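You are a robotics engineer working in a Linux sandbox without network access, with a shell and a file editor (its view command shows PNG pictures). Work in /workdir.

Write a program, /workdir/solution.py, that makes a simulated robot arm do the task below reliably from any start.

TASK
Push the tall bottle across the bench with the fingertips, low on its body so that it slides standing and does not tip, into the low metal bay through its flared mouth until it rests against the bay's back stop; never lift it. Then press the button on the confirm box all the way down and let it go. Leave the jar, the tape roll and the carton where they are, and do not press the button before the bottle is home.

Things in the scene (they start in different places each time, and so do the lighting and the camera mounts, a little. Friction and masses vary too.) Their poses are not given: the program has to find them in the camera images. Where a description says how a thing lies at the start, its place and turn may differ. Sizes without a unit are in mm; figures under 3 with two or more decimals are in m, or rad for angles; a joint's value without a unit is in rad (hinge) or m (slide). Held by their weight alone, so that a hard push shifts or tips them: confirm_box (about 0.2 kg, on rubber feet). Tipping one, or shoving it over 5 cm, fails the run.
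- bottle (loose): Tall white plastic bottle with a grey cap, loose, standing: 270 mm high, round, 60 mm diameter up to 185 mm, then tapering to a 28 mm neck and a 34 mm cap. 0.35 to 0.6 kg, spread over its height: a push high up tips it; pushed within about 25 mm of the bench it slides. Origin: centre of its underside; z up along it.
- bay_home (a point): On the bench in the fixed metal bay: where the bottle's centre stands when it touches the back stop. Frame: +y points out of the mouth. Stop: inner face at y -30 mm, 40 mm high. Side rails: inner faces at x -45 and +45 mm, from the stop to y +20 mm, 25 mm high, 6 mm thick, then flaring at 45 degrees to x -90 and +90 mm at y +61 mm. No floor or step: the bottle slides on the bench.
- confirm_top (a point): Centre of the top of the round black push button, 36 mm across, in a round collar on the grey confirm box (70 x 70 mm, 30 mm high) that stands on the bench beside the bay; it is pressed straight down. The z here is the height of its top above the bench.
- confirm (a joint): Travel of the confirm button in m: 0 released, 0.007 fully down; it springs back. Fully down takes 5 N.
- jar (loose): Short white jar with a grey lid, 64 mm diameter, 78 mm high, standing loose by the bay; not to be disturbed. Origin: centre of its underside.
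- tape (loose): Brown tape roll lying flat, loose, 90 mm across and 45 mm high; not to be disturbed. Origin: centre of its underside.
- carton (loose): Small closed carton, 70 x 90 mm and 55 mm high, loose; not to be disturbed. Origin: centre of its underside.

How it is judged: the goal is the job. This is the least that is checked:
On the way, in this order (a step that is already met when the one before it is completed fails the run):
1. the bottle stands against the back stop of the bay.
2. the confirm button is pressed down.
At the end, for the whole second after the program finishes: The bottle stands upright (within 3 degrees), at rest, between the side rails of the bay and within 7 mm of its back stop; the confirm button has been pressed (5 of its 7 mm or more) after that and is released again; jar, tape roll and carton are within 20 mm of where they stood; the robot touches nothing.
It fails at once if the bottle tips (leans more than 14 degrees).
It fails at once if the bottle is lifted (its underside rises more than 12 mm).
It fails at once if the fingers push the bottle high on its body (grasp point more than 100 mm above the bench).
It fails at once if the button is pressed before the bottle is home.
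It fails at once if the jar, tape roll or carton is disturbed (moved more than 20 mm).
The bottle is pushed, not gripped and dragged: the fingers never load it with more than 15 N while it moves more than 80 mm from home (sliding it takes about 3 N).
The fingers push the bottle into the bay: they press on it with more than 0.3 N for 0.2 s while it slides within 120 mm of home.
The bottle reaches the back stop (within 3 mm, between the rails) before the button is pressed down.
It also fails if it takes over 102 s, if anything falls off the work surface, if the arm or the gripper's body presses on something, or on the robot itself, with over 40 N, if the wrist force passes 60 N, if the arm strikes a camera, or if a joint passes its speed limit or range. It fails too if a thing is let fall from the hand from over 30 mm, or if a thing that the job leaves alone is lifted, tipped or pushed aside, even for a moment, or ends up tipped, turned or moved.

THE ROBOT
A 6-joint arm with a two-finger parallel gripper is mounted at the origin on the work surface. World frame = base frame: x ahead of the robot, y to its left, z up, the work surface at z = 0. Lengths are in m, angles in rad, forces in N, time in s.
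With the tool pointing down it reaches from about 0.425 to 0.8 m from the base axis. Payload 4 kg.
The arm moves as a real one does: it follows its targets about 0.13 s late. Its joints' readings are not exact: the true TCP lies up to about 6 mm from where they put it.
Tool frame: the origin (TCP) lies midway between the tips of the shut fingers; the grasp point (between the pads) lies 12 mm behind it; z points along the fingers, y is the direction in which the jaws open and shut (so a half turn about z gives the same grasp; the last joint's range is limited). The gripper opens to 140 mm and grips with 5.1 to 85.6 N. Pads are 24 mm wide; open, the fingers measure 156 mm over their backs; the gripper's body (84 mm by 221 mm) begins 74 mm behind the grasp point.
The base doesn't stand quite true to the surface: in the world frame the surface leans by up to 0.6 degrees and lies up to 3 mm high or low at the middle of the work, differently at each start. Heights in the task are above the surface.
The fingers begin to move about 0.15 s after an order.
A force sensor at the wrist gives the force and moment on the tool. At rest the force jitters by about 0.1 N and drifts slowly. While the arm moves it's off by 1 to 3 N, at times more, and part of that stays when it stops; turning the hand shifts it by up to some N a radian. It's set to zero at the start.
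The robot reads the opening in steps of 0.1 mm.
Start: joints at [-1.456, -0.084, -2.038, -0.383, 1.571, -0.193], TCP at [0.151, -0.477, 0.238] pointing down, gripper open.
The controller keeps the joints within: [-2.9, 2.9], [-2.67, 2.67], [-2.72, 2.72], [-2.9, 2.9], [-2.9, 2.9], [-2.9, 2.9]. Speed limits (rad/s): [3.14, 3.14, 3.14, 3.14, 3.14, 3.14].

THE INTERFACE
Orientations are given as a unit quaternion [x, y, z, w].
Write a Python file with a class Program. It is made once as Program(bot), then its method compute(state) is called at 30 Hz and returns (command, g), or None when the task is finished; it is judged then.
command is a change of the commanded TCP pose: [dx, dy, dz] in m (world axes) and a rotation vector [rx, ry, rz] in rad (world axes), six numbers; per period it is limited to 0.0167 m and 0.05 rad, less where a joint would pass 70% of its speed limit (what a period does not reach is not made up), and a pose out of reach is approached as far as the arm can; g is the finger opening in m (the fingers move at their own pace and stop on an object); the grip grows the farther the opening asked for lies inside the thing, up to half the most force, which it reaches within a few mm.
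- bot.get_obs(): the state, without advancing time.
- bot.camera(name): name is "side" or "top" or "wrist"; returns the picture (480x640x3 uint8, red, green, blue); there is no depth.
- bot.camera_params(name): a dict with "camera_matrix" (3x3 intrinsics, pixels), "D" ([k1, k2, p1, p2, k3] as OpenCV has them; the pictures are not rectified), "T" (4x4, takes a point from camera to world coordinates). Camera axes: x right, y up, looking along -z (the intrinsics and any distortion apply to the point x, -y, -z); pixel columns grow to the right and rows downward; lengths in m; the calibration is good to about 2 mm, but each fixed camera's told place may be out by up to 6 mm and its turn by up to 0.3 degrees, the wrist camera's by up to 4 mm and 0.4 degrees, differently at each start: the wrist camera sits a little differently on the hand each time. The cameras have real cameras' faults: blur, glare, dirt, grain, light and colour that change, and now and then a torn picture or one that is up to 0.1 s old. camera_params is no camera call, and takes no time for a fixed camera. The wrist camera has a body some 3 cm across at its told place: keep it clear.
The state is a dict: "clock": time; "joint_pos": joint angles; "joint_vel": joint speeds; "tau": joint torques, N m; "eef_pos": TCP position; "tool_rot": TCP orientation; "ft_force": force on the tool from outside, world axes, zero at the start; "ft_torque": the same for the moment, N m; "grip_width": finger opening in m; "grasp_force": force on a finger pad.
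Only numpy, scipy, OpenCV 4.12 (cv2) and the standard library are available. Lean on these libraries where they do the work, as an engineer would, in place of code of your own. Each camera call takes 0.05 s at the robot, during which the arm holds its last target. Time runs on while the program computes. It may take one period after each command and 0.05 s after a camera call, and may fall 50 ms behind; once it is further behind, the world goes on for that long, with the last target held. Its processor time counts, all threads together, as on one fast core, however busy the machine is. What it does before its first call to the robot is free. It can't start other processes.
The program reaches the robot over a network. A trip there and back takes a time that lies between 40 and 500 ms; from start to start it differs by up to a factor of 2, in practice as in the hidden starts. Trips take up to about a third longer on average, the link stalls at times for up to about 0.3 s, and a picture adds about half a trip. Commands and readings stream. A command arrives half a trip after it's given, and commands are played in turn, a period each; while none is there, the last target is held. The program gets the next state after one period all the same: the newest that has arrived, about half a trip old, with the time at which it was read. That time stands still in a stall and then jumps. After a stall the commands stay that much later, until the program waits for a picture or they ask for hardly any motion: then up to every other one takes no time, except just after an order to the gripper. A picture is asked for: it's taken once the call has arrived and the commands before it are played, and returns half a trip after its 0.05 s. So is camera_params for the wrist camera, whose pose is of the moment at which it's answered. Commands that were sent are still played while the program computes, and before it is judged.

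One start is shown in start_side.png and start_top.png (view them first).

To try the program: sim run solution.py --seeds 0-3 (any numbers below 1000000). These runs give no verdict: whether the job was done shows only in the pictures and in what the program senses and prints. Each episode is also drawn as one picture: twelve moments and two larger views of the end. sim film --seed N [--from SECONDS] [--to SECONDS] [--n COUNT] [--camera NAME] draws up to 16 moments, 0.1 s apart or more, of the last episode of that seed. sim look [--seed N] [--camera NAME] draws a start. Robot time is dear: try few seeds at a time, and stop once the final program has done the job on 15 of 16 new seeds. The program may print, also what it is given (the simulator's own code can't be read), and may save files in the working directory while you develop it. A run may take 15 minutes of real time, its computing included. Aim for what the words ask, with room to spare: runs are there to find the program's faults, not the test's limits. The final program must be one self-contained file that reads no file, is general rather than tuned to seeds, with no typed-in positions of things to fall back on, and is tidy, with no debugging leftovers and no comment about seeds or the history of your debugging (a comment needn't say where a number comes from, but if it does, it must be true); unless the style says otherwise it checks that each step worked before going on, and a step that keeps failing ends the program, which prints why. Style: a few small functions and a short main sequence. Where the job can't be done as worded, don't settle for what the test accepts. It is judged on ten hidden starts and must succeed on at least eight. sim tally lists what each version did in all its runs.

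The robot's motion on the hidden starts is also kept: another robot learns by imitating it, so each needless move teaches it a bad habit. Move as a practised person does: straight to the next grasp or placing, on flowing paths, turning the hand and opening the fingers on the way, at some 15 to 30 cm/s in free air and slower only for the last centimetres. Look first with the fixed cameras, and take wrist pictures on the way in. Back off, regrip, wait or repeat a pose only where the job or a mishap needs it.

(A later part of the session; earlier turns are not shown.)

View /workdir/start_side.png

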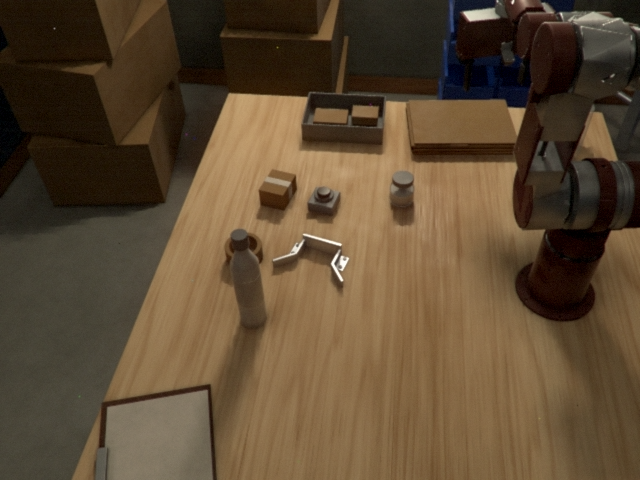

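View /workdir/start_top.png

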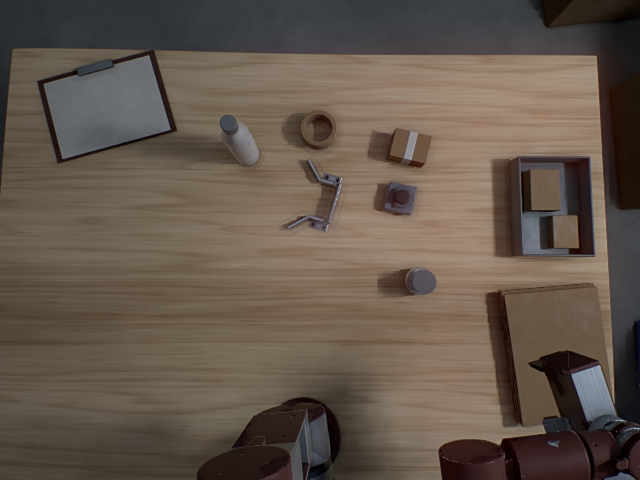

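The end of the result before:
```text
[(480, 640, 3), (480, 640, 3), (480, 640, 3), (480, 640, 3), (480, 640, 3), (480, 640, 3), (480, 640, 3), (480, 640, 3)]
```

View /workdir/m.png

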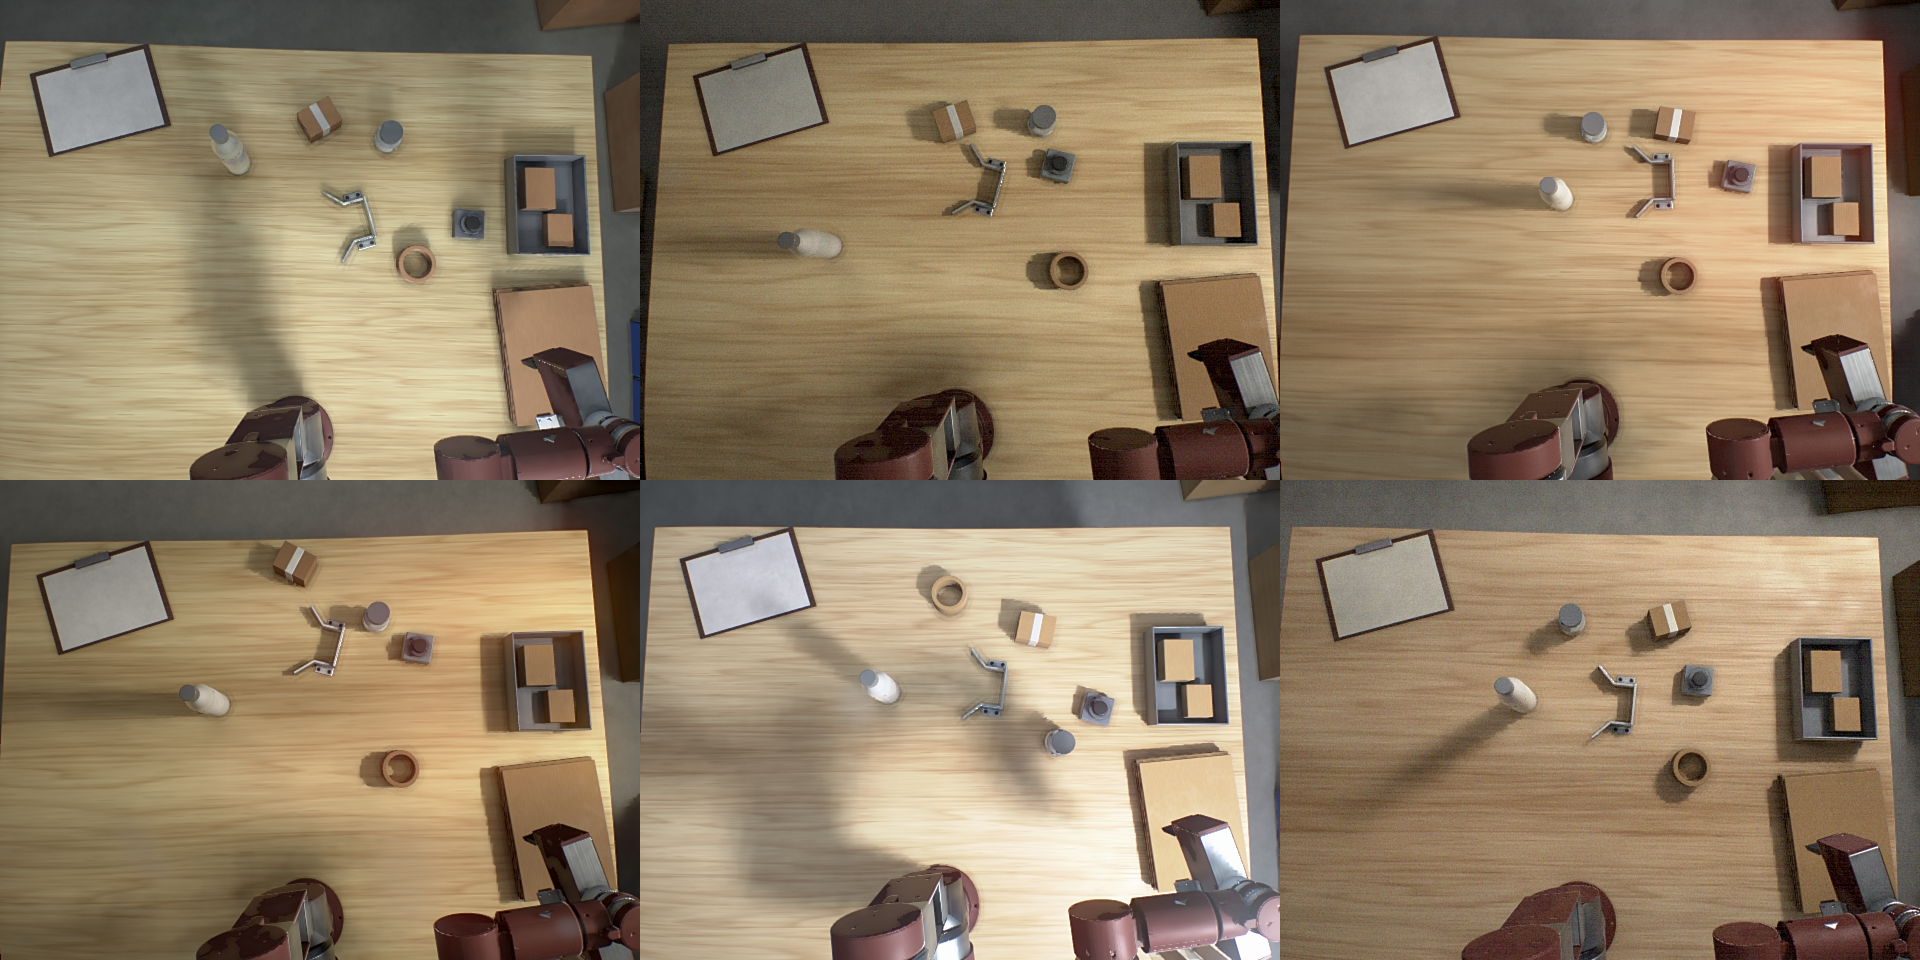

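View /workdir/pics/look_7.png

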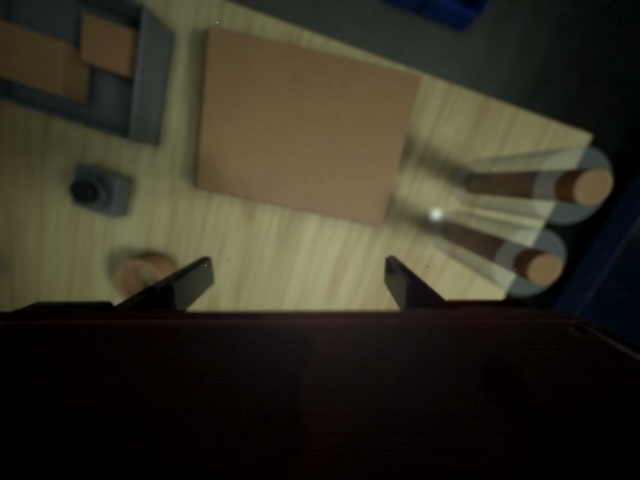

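```bash
cd /workdir; mkdir -p data; cat > cap.py <<'E'
import numpy as np, pickle, time, os
class Program:
    def __init__(s,bot): s.bot=bot
    def compute(s,st):
        b=s.bot; d={'st':st}
        for c in ['top','side','wrist']:
            t0=b.get_obs()['clock']
            d[c]=b.camera(c); d[c+'_p']=b.camera_params(c)
            print(c,'dt',b.get_obs()['clock']-t0)
        d['top2']=b.camera('top'); d['side2']=b.camera('side')
        n=len([f for f in os.listdir('data') if f.startswith('cap')])
        pickle.dump(d,open(f'data/cap_{int(time.time()*1000)}_{os.getpid()}.pkl','wb'))
        if n==0:
            print(st)
            for c in ['top','side','wrist']: print(d[c+'_p'])
        return None
E
sim run cap.py --seeds 0-0; ls data
```

```text
seed 0: ran (4.48 s)
  peaks (forces smoothed over 0.04 s; joint_speed as a share of its limit): {'wrist_N': 0.1, 'joint_speed': 0.0}
  printed:
    top dt 0.3667
    side dt 0.5416
    wrist dt 0.8834000000000001
    {'clock': 0.0, 'joint_pos': array([-1.45545915, -0.08373997, -2.04721897, -0.37861723,  1.57083084,
           -0.19255133]), 'joint_vel': array([-0.00115863, -0.00021911, -0.00014038, -0.00108607, -0.0018403 ,
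           -0.00023631]), 'tau': array([-6.80795315e-02, -2.60458550e+01,  2.58594247e+01, -6.10816277e+00,
           -8.44738497e-03,  6.52587787e-03]), 'eef_pos': array([ 0.15096236, -0.4717554 ,  0.23261029]), 'tool_rot': array([ 0.80715006, -0.59030444, -0.00476453, -0.0051728 ]), 'ft_force': array([0., 0., 0.]), 'ft_torque': array([-3.76679504e-05, -5.30000096e-04,  3.20602570e-04]), 'grasp_force': 0.0, 'grip_width': 0.140481}
    {'camera_matrix': array([[478.3,   0. , 323.5],
           [  0. , 478.3, 212.7],
           [  0. ,   0. ,   1. ]]), 'D': array([ 0.16, -0.22,  0.  ,  0.  ,  0.  ]), 'T': array([[ 0.01105132,  0.99361652, -0.11226792,  0.38332328],
           [-0.99992185,  0.01032496, -0.00704924, -0.05293181],
           [-0.00584508,  0.11233705,  0.99365297,  1.2131787 ],
           [ 0.        ,  0.        ,  0.        ,  1.        ]])}
    {'camera_matrix': array([[608.8,   0. , 334.7],
           [  0. , 608.8, 249.9],
           [  0. ,   0. ,   1. ]]), 'D': array([-0.0148,  0.    ,  0.    ,  0.    ,  0.    ]), 'T': array([[-0.99136416,  0.09475393, -0.09065761,  0.38331985],
           [-0.13110916, -0.7305908 ,  0.67011004,  0.92216788],
           [-0.00273806,  0.67620912,  0.73670464,  1.12697061],
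           [ 0.        ,  0.        ,  0.        ,  1.        ]])}
    {'camera_matrix': array([[232.52718287,   0.        , 322.22817133],
           [  0.        , 232.32948929, 235.85453048],
           [  0.        ,   0.        ,   1.        ]]), 'D': array([0., 0., 0., 0., 0.]), 'T': array([[-0.95291269,  0.29438533,  0.07276454,  0.15626973],
           [-0.3032278 , -0.92248169, -0.23891512, -0.54585936],
           [-0.00320915, -0.24972948,  0.96831033,  0.41243417],
           [ 0.        ,  0.        ,  0.        ,  1.        ]])}
1 run
cap_1799214903811_1358.pkl
```

```bash
cd /workdir; sed -i "s/for c in \['top','side','wrist'\]:$/for c in ['top','side']:/; s/d\['top2'\].*//" cap.py; sim run cap.py --seeds 1-13 | grep -v peaks | paste -s | cut -c1-2500; ls data; python3 -c "
import cv2,numpy as np,pickle,glob
ds=[pickle.load(open(f,'rb')) for f in sorted(glob.glob('data/cap*'))]
for c in ['top','side']:
  im=[d[c][...,::-1] for d in ds][2:]
  im=[cv2.resize(i[40:340,130:530] if c=='top' else i[130:430,100:500],None,fx=1.25,fy=1.25) for i in im]
  cv2.imwrite(c+'.png',np.vstack([np.hstack(im[k:k+4]) for k in (0,4,8)]))
for d in ds: print(d['top_p']['T'][:3,3],d['top_p']['D'],d['top_p']['camera_matrix'][0],d['side_p']['T'][:3,3],d['st']['eef_pos'])
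"
```

View /workdir/top.png

View /workdir/side.png

```text
seed 1: ran (2.07 s)	  printed:	    top dt 0.2667	    side dt 0.3583	seed 2: ran (2.36 s)	  printed:	    top dt 0.3667	    side dt 0.5333	seed 3: ran (2.15 s)	  printed:	    top dt 0.3083	    side dt 0.4084	seed 4: ran (2.01 s)	  printed:	    top dt 0.2583	    side dt 0.35840000000000005	seed 5: ran (2.17 s)	  printed:	    top dt 0.4417	    side dt 0.32500000000000007	seed 6: ran (1.93 s)	  printed:	    top dt 0.175	    side dt 0.36669999999999997	seed 7: ran (2.06 s)	  printed:	    top dt 0.2583	    side dt 0.39170000000000005	seed 8: ran (2.21 s)	  printed:	    top dt 0.3333	    side dt 0.43340000000000006	seed 9: ran (1.98 s)	  printed:	    top dt 0.2333	    side dt 0.35000000000000003	seed 10: ran (2.1 s)	  printed:	    top dt 0.3	    side dt 0.3917	seed 11: ran (1.95 s)	  printed:	    top dt 0.225	    side dt 0.32500000000000007	seed 12: ran (2.41 s)	  printed:	    top dt 0.35	    side dt 0.5917	seed 13: ran (2.33 s)	  printed:	    top dt 0.3083	    side dt 0.5499999999999999	13 run
cap_1799214903811_1358.pkl
cap_1799214924713_1690.pkl
cap_1799214924757_1689.pkl
cap_1799214924877_1684.pkl
cap_1799214925226_1688.pkl
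cap_1799214931565_2097.pkl
cap_1799214931633_2094.pkl
cap_1799214933868_2100.pkl
cap_1799214934937_2103.pkl
cap_1799214940684_2429.pkl
cap_1799214941142_2426.pkl
cap_1799214943086_2508.pkl
cap_1799214944685_2512.pkl
cap_1799214948985_2805.pkl
[ 0.38332328 -0.05293181  1.2131787 ] [ 0.16 -0.22  0.    0.    0.  ] [478.3   0.  323.5] [0.38331985 0.92216788 1.12697061] [ 0.15096236 -0.4717554   0.23261029]
[ 0.40631913 -0.05252962  1.21986897] [ 0.16 -0.22  0.    0.    0.  ] [478.3   0.  323.5] [0.38268295 0.93930758 1.11488261] [ 0.15092689 -0.47176343  0.23259847]
[ 0.39703901 -0.06120298  1.2230697 ] [ 0.16 -0.22  0.    0.    0.  ] [478.3   0.  323.5] [0.38950697 0.93573349 1.11098103] [ 0.15102529 -0.47171011  0.23259198]
[ 0.39234681 -0.02485038  1.19332862] [ 0.16 -0.22  0.    0.    0.  ] [478.3   0.  323.5] [0.40883356 0.9264709  1.11496604] [ 0.15091345 -0.47175603  0.23258727]
[ 0.3781845  -0.06244137  1.19270669] [ 0.16 -0.22  0.    0.    0.  ] [478.3   0.  323.5] [0.38261852 0.92895924 1.12876885] [ 0.1513989  -0.47522764  0.23736379]
[ 0.38661497 -0.04362636  1.19394875] [ 0.16 -0.22  0.    0.    0.  ] [478.3   0.  323.5] [0.39254759 0.95021919 1.11047279] [ 0.15090684 -0.47176818  0.2326077 ]
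[ 0.38653918 -0.05696291  1.22293935] [ 0.16 -0.22  0.    0.    0.  ] [478.3   0.  323.5] [0.38976099 0.91564821 1.14041355] [ 0.15139243 -0.47522273  0.23736519]
[ 0.36170506 -0.05605458  1.20151387] [ 0.16 -0.22  0.    0.    0.  ] [478.3   0.  323.5] [0.37052968 0.91342675 1.12126338] [ 0.15100051 -0.47173869  0.23258676]
[ 0.38671453 -0.03097279  1.22697481] [ 0.16 -0.22  0.    0.    0.  ] [478.3   0.  323.5] [0.41181515 0.94707842 1.1130418 ] [ 0.15134141 -0.47521045  0.23732937]
[ 0.38707406 -0.05781267  1.2155997 ] [ 0.16 -0.22  0.    0.    0.  ] [478.3   0.  323.5] [0.40140644 0.94746248 1.11790306] [ 0.15093549 -0.47173163  0.23255919]
[ 0.40533799 -0.04698188  1.20937116] [ 0.16 -0.22  0.    0.    0.  ] [478.3   0.  323.5] [0.38285545 0.95334661 1.11379823] [ 0.15091984 -0.47177432  0.23262909]
[ 0.38906328 -0.04089252  1.22349137] [ 0.16 -0.22  0.    0.    0.  ] [478.3   0.  323.5] [0.39552178 0.91819257 1.11701767] [ 0.15138435 -0.47522298  0.23734916]
[ 0.38290599 -0.02674623  1.19848188] [ 0.16 -0.22  0.    0.    0.  ] [478.3   0.  323.5] [0.39353204 0.95421593 1.12891484] [ 0.15138909 -0.47521704  0.23734452]
[ 0.41365243 -0.03896988  1.22224994] [ 0.16 -0.22  0.    0.    0.  ] [478.3   0.  323.5] [0.41297134 0.92611931 1.12790971] [ 0.15094018 -0.47174032  0.23258762]
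```

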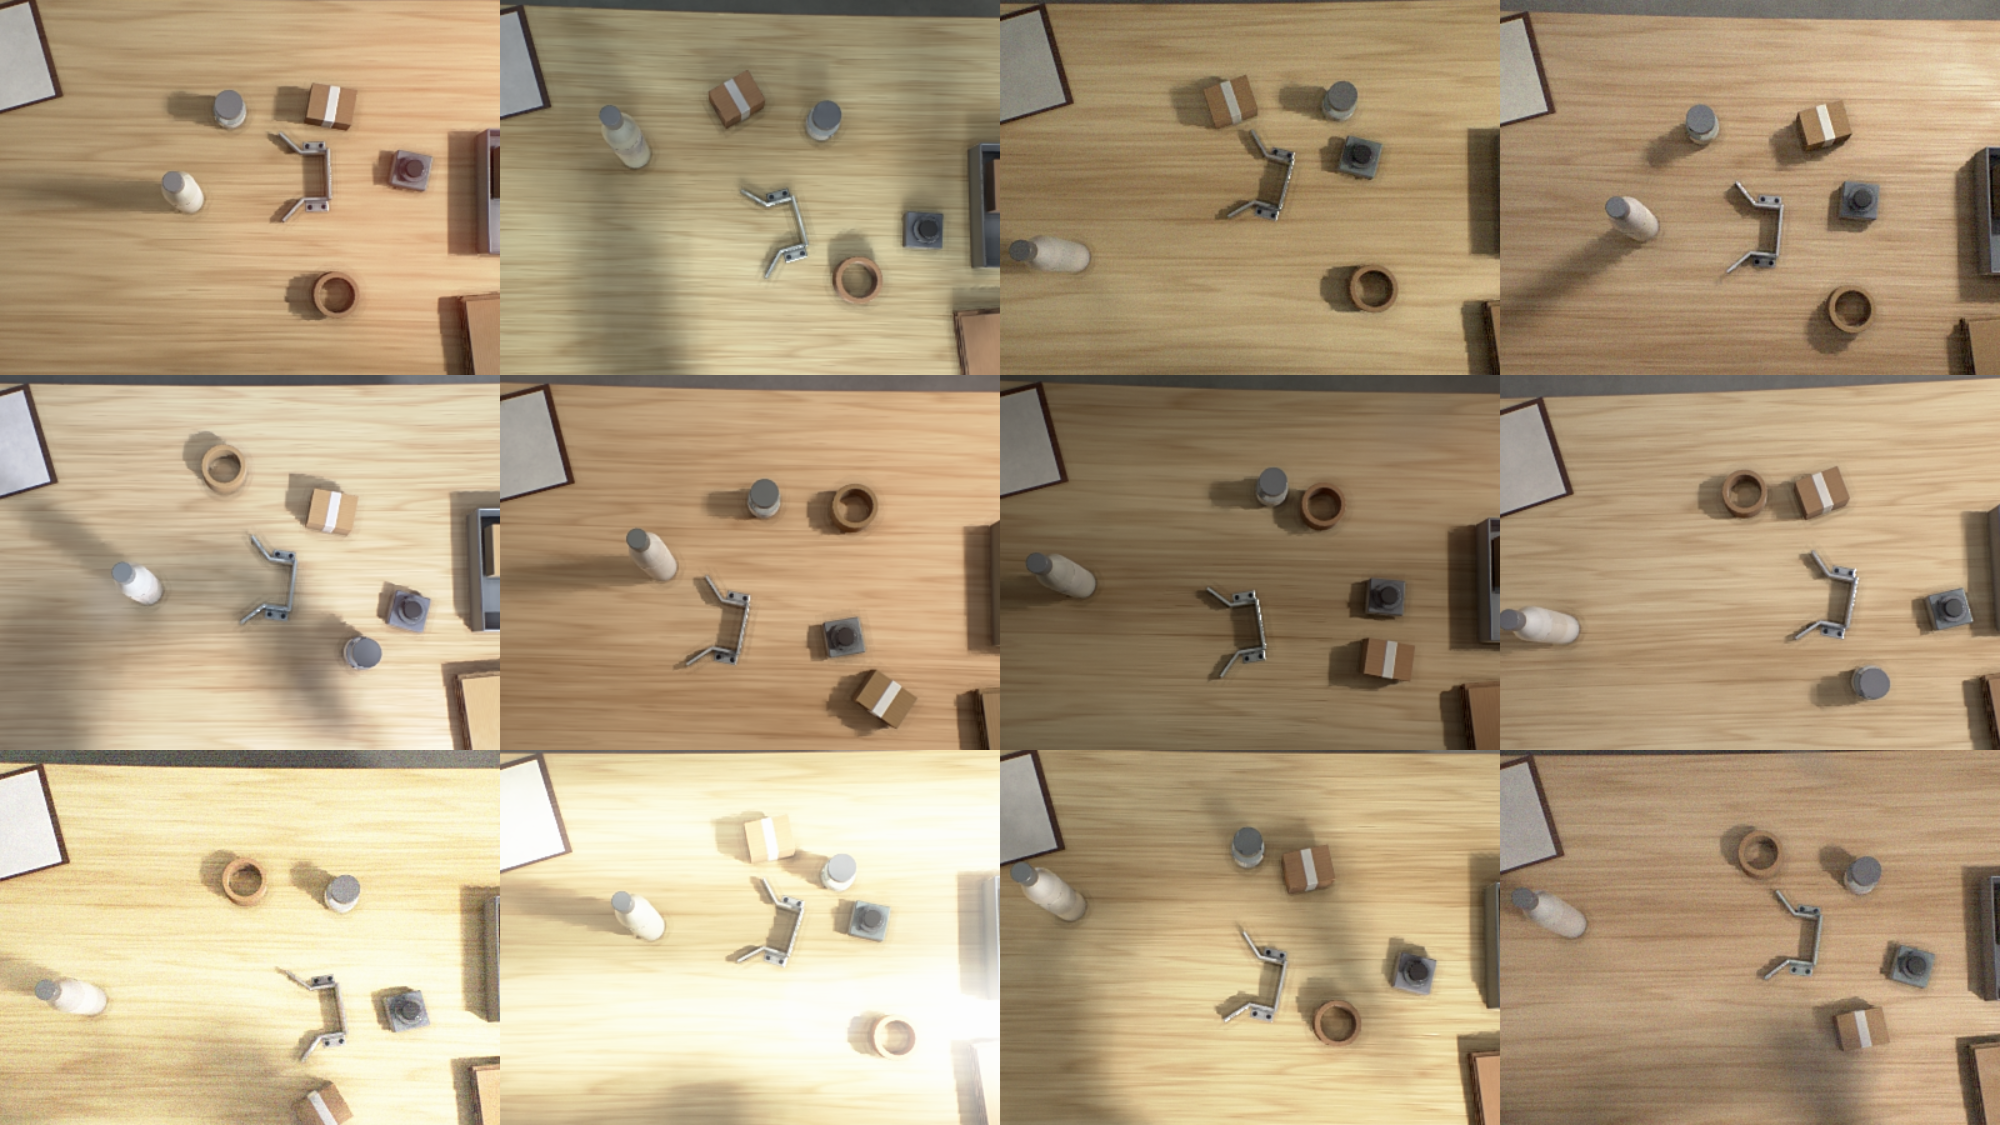

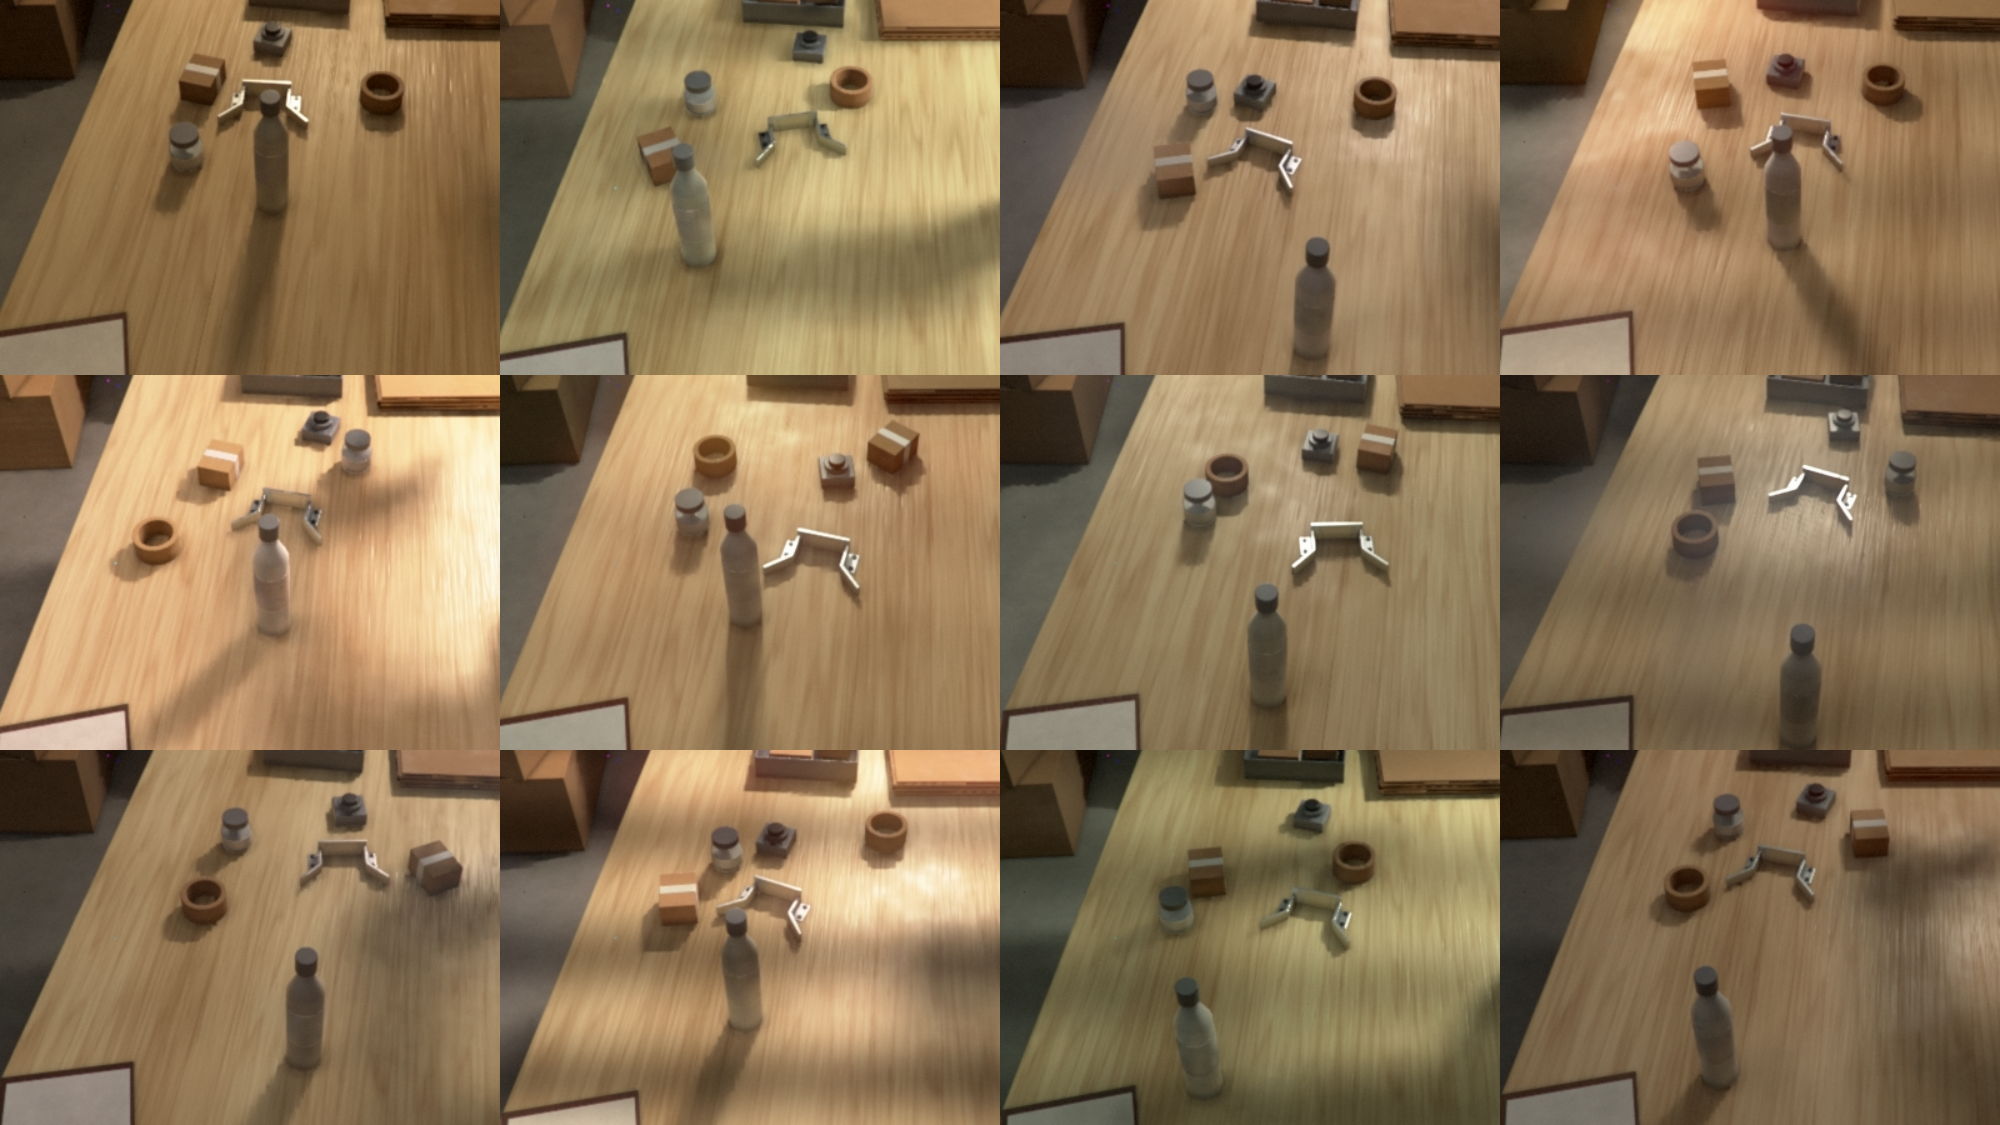

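```bash
cd /workdir; cat > v.py <<'E'
import cv2,numpy as np,pickle,glob
ds=[pickle.load(open(f,'rb')) for f in sorted(glob.glob('data/cap*'))]
def grey(im):
    f=cv2.GaussianBlur(im.astype(np.float32),(0,0),0.7)+4
    c=(f[...,0]+f[...,1]-2*f[...,2])/(f.sum(2))
    return c
for c in ['top','side']:
  im=[np.clip(grey(d[c])*500+50,0,255).astype(np.uint8) for d in ds][2:]
  im=[cv2.resize(i[40:340,130:530] if c=='top' else i[130:430,100:500],None,fx=1.25,fy=1.25) for i in im]
  cv2.imwrite(c+'.png',np.vstack([np.hstack(im[k:k+4]) for k in (0,4,8)]))
a=cv2.resize(ds[2]['top'][120:240,320:490,::-1],None,fx=6,fy=6,interpolation=cv2.INTER_CUBIC)
b=cv2.resize(ds[8]['side'][160:280,280:450,::-1],None,fx=6,fy=6,interpolation=cv2.INTER_CUBIC)
c=cv2.resize(ds[11]['top'][120:240,200:370,::-1],None,fx=6,fy=6,interpolation=cv2.INTER_CUBIC)
d=cv2.resize(ds[8]['side'][285:405,220:390,::-1],None,fx=6,fy=6,interpolation=cv2.INTER_CUBIC)
cv2.imwrite('m.png',np.vstack([np.hstack([a,b]),np.hstack([c,d])]))
E
python3 v.py
```

View /workdir/top.png

View /workdir/side.png

View /workdir/m.png

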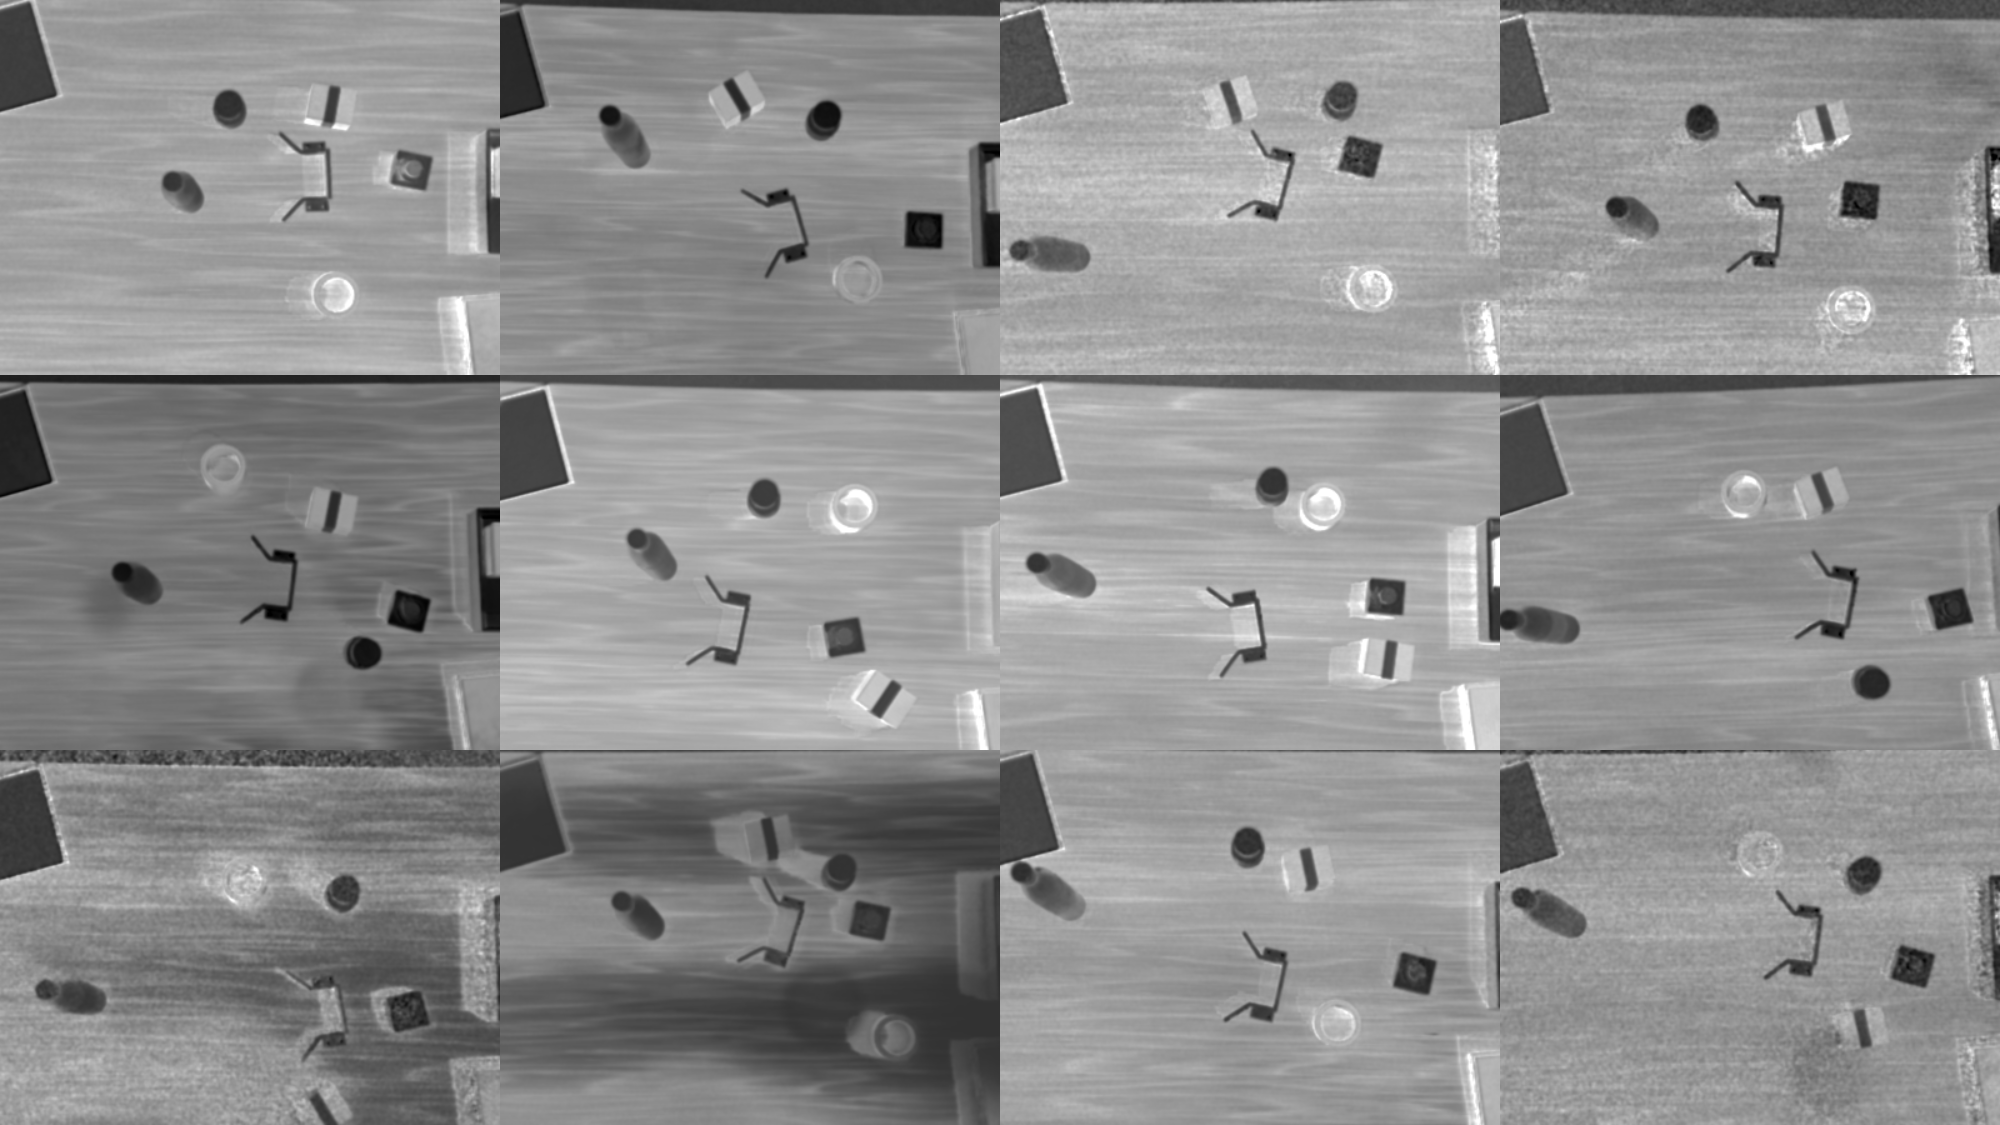

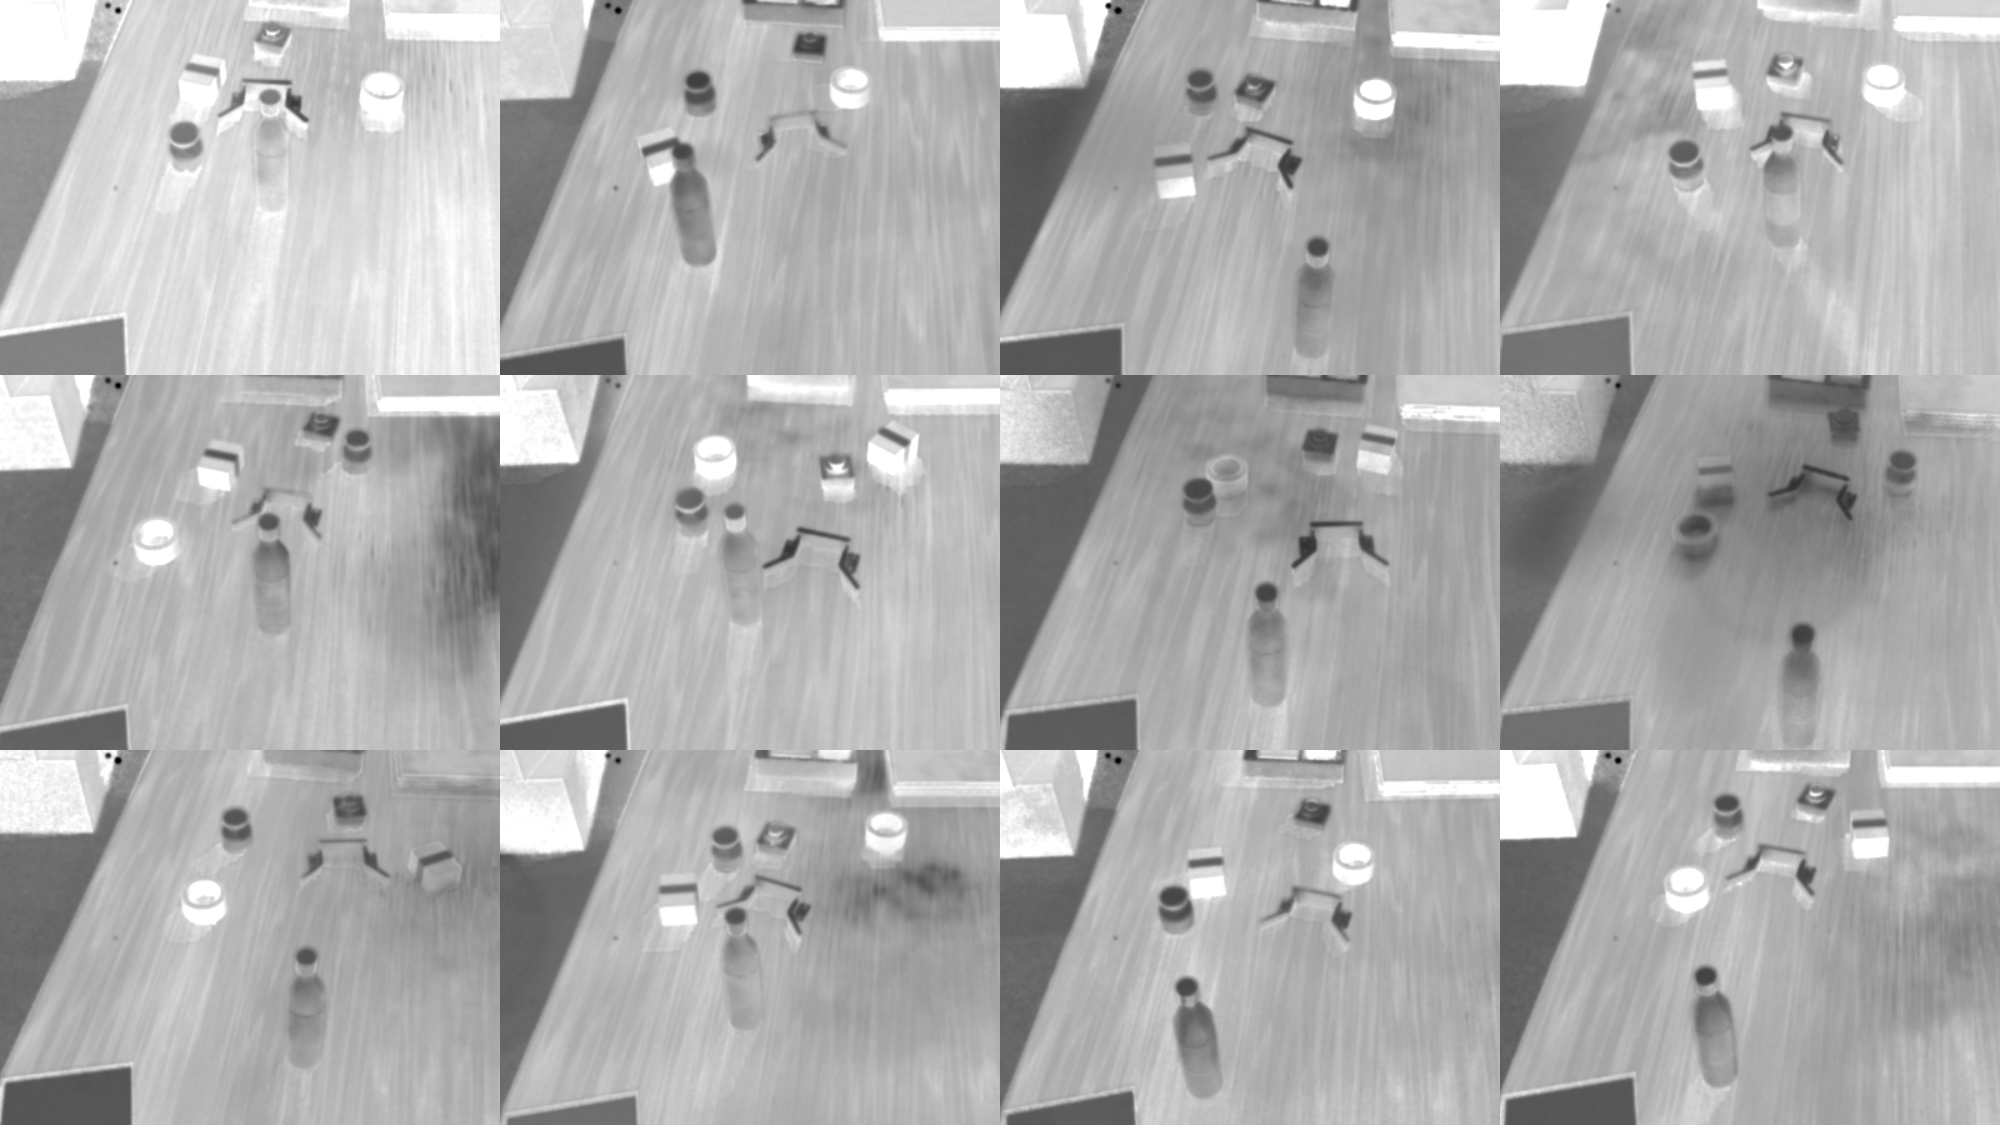

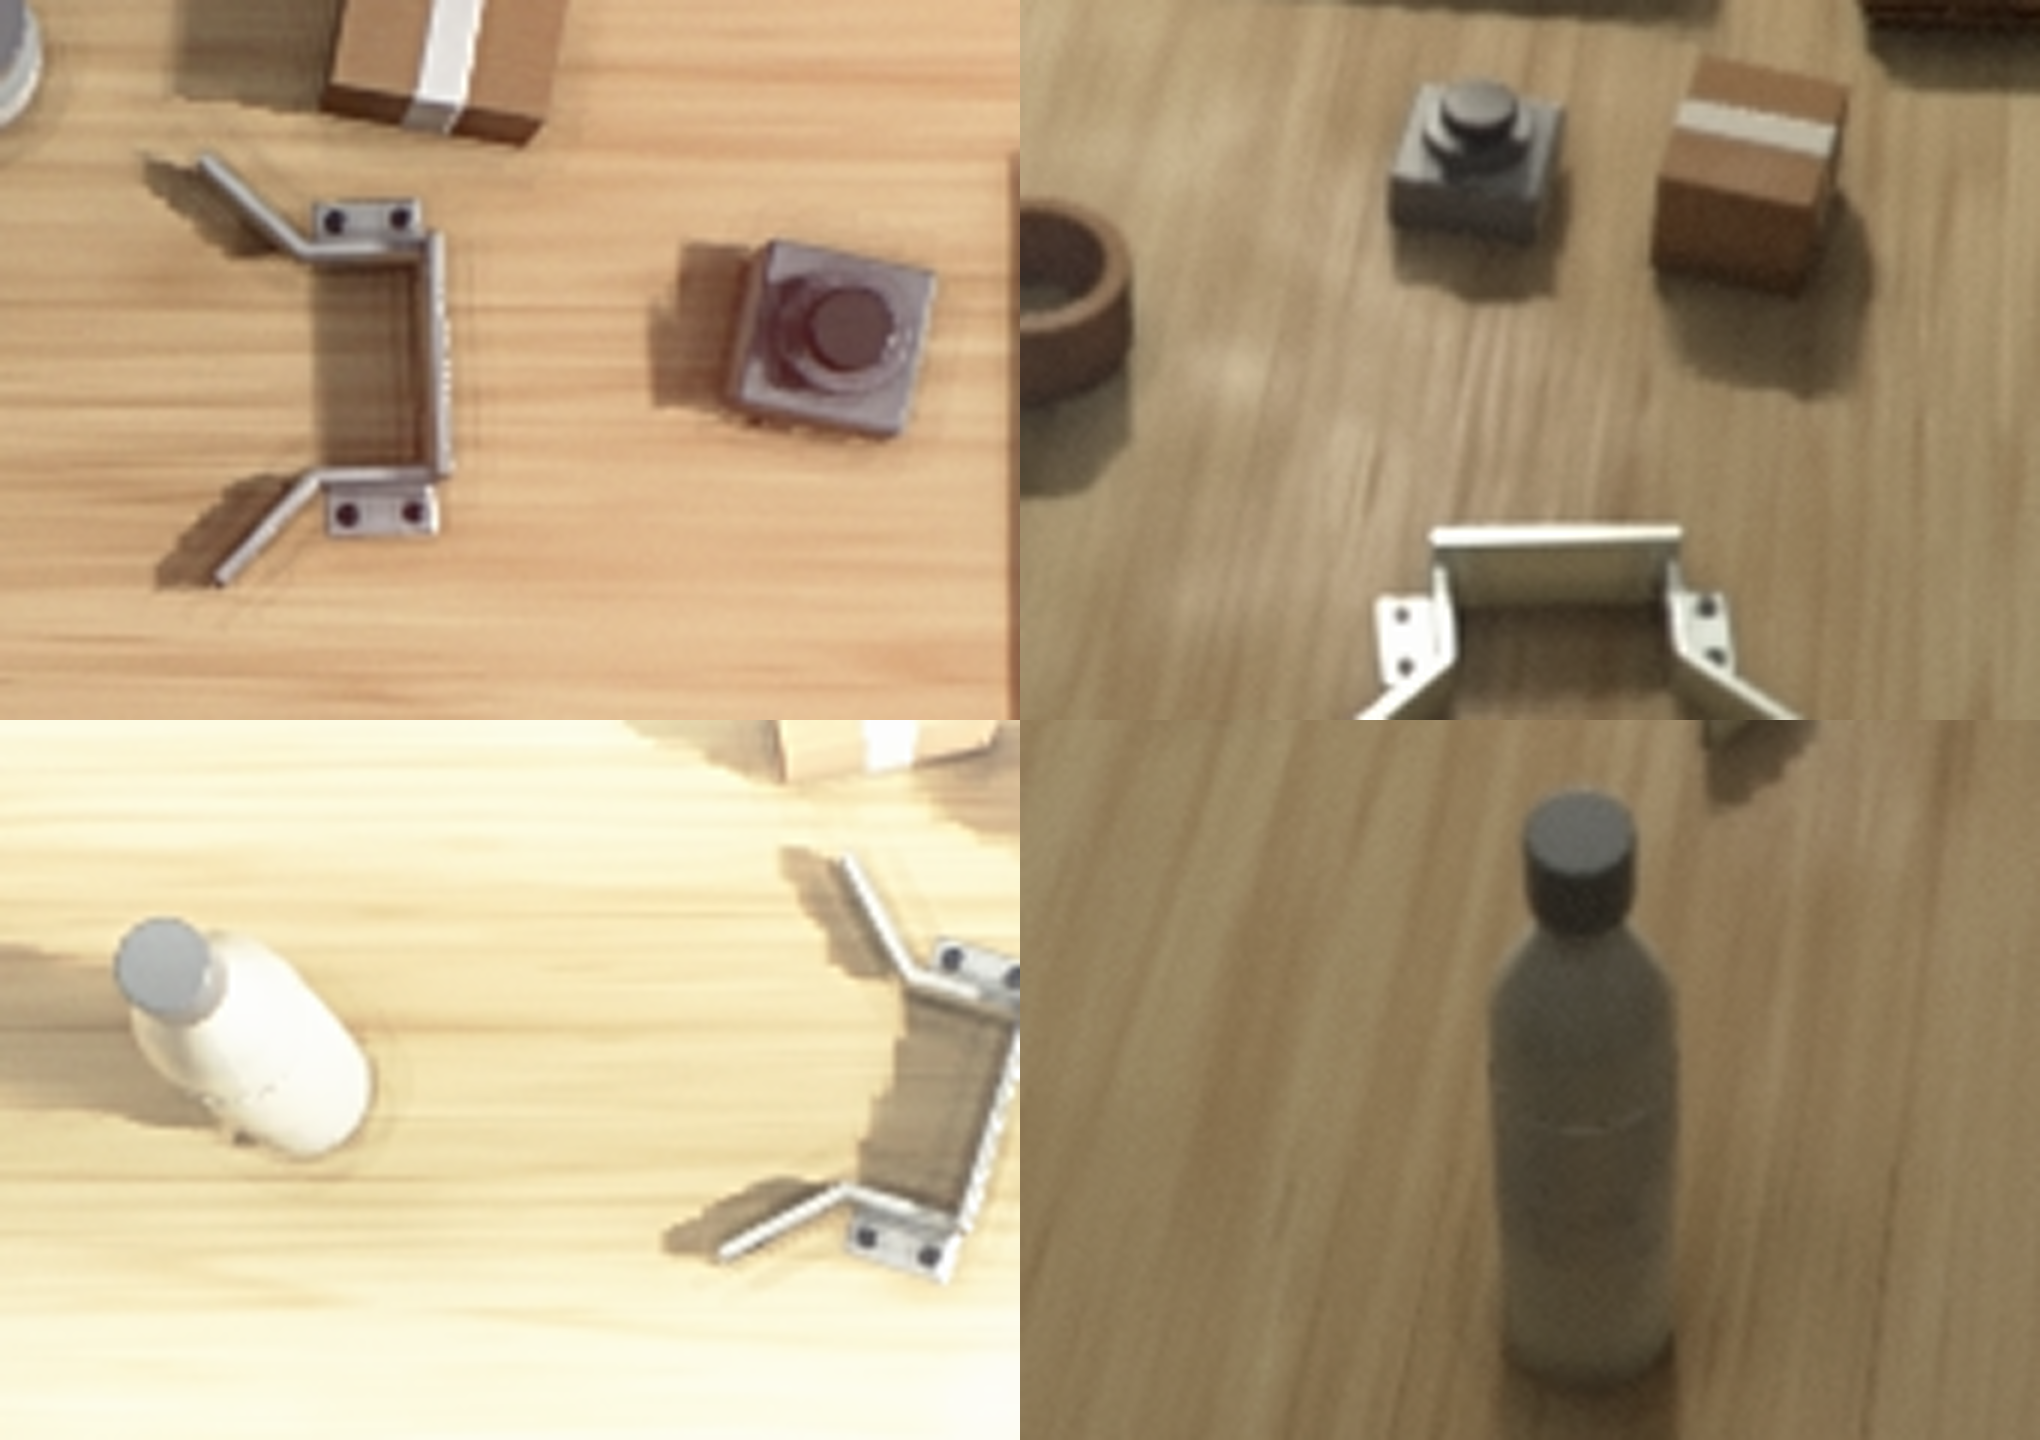

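```bash
cd /workdir; mkdir -p looks; time (for s in $(seq 100 147); do p=$(sim look --seed $s --camera top | awk '{print $2}'); cp $p looks/top_$s.png; done); python3 -c "
import cv2,numpy as np,glob
im=[cv2.resize(cv2.imread(f)[20:380,80:560],None,fx=.52,fy=.52,interpolation=cv2.INTER_AREA) for f in sorted(glob.glob('looks/top*'))]
cv2.imwrite('m.png',np.vstack([np.hstack(im[k:k+8]) for k in range(0,48,8)]))"
```

View /workdir/m.png

```text

real	3m48.131s
user	0m3.027s
sys	0m1.123s
```

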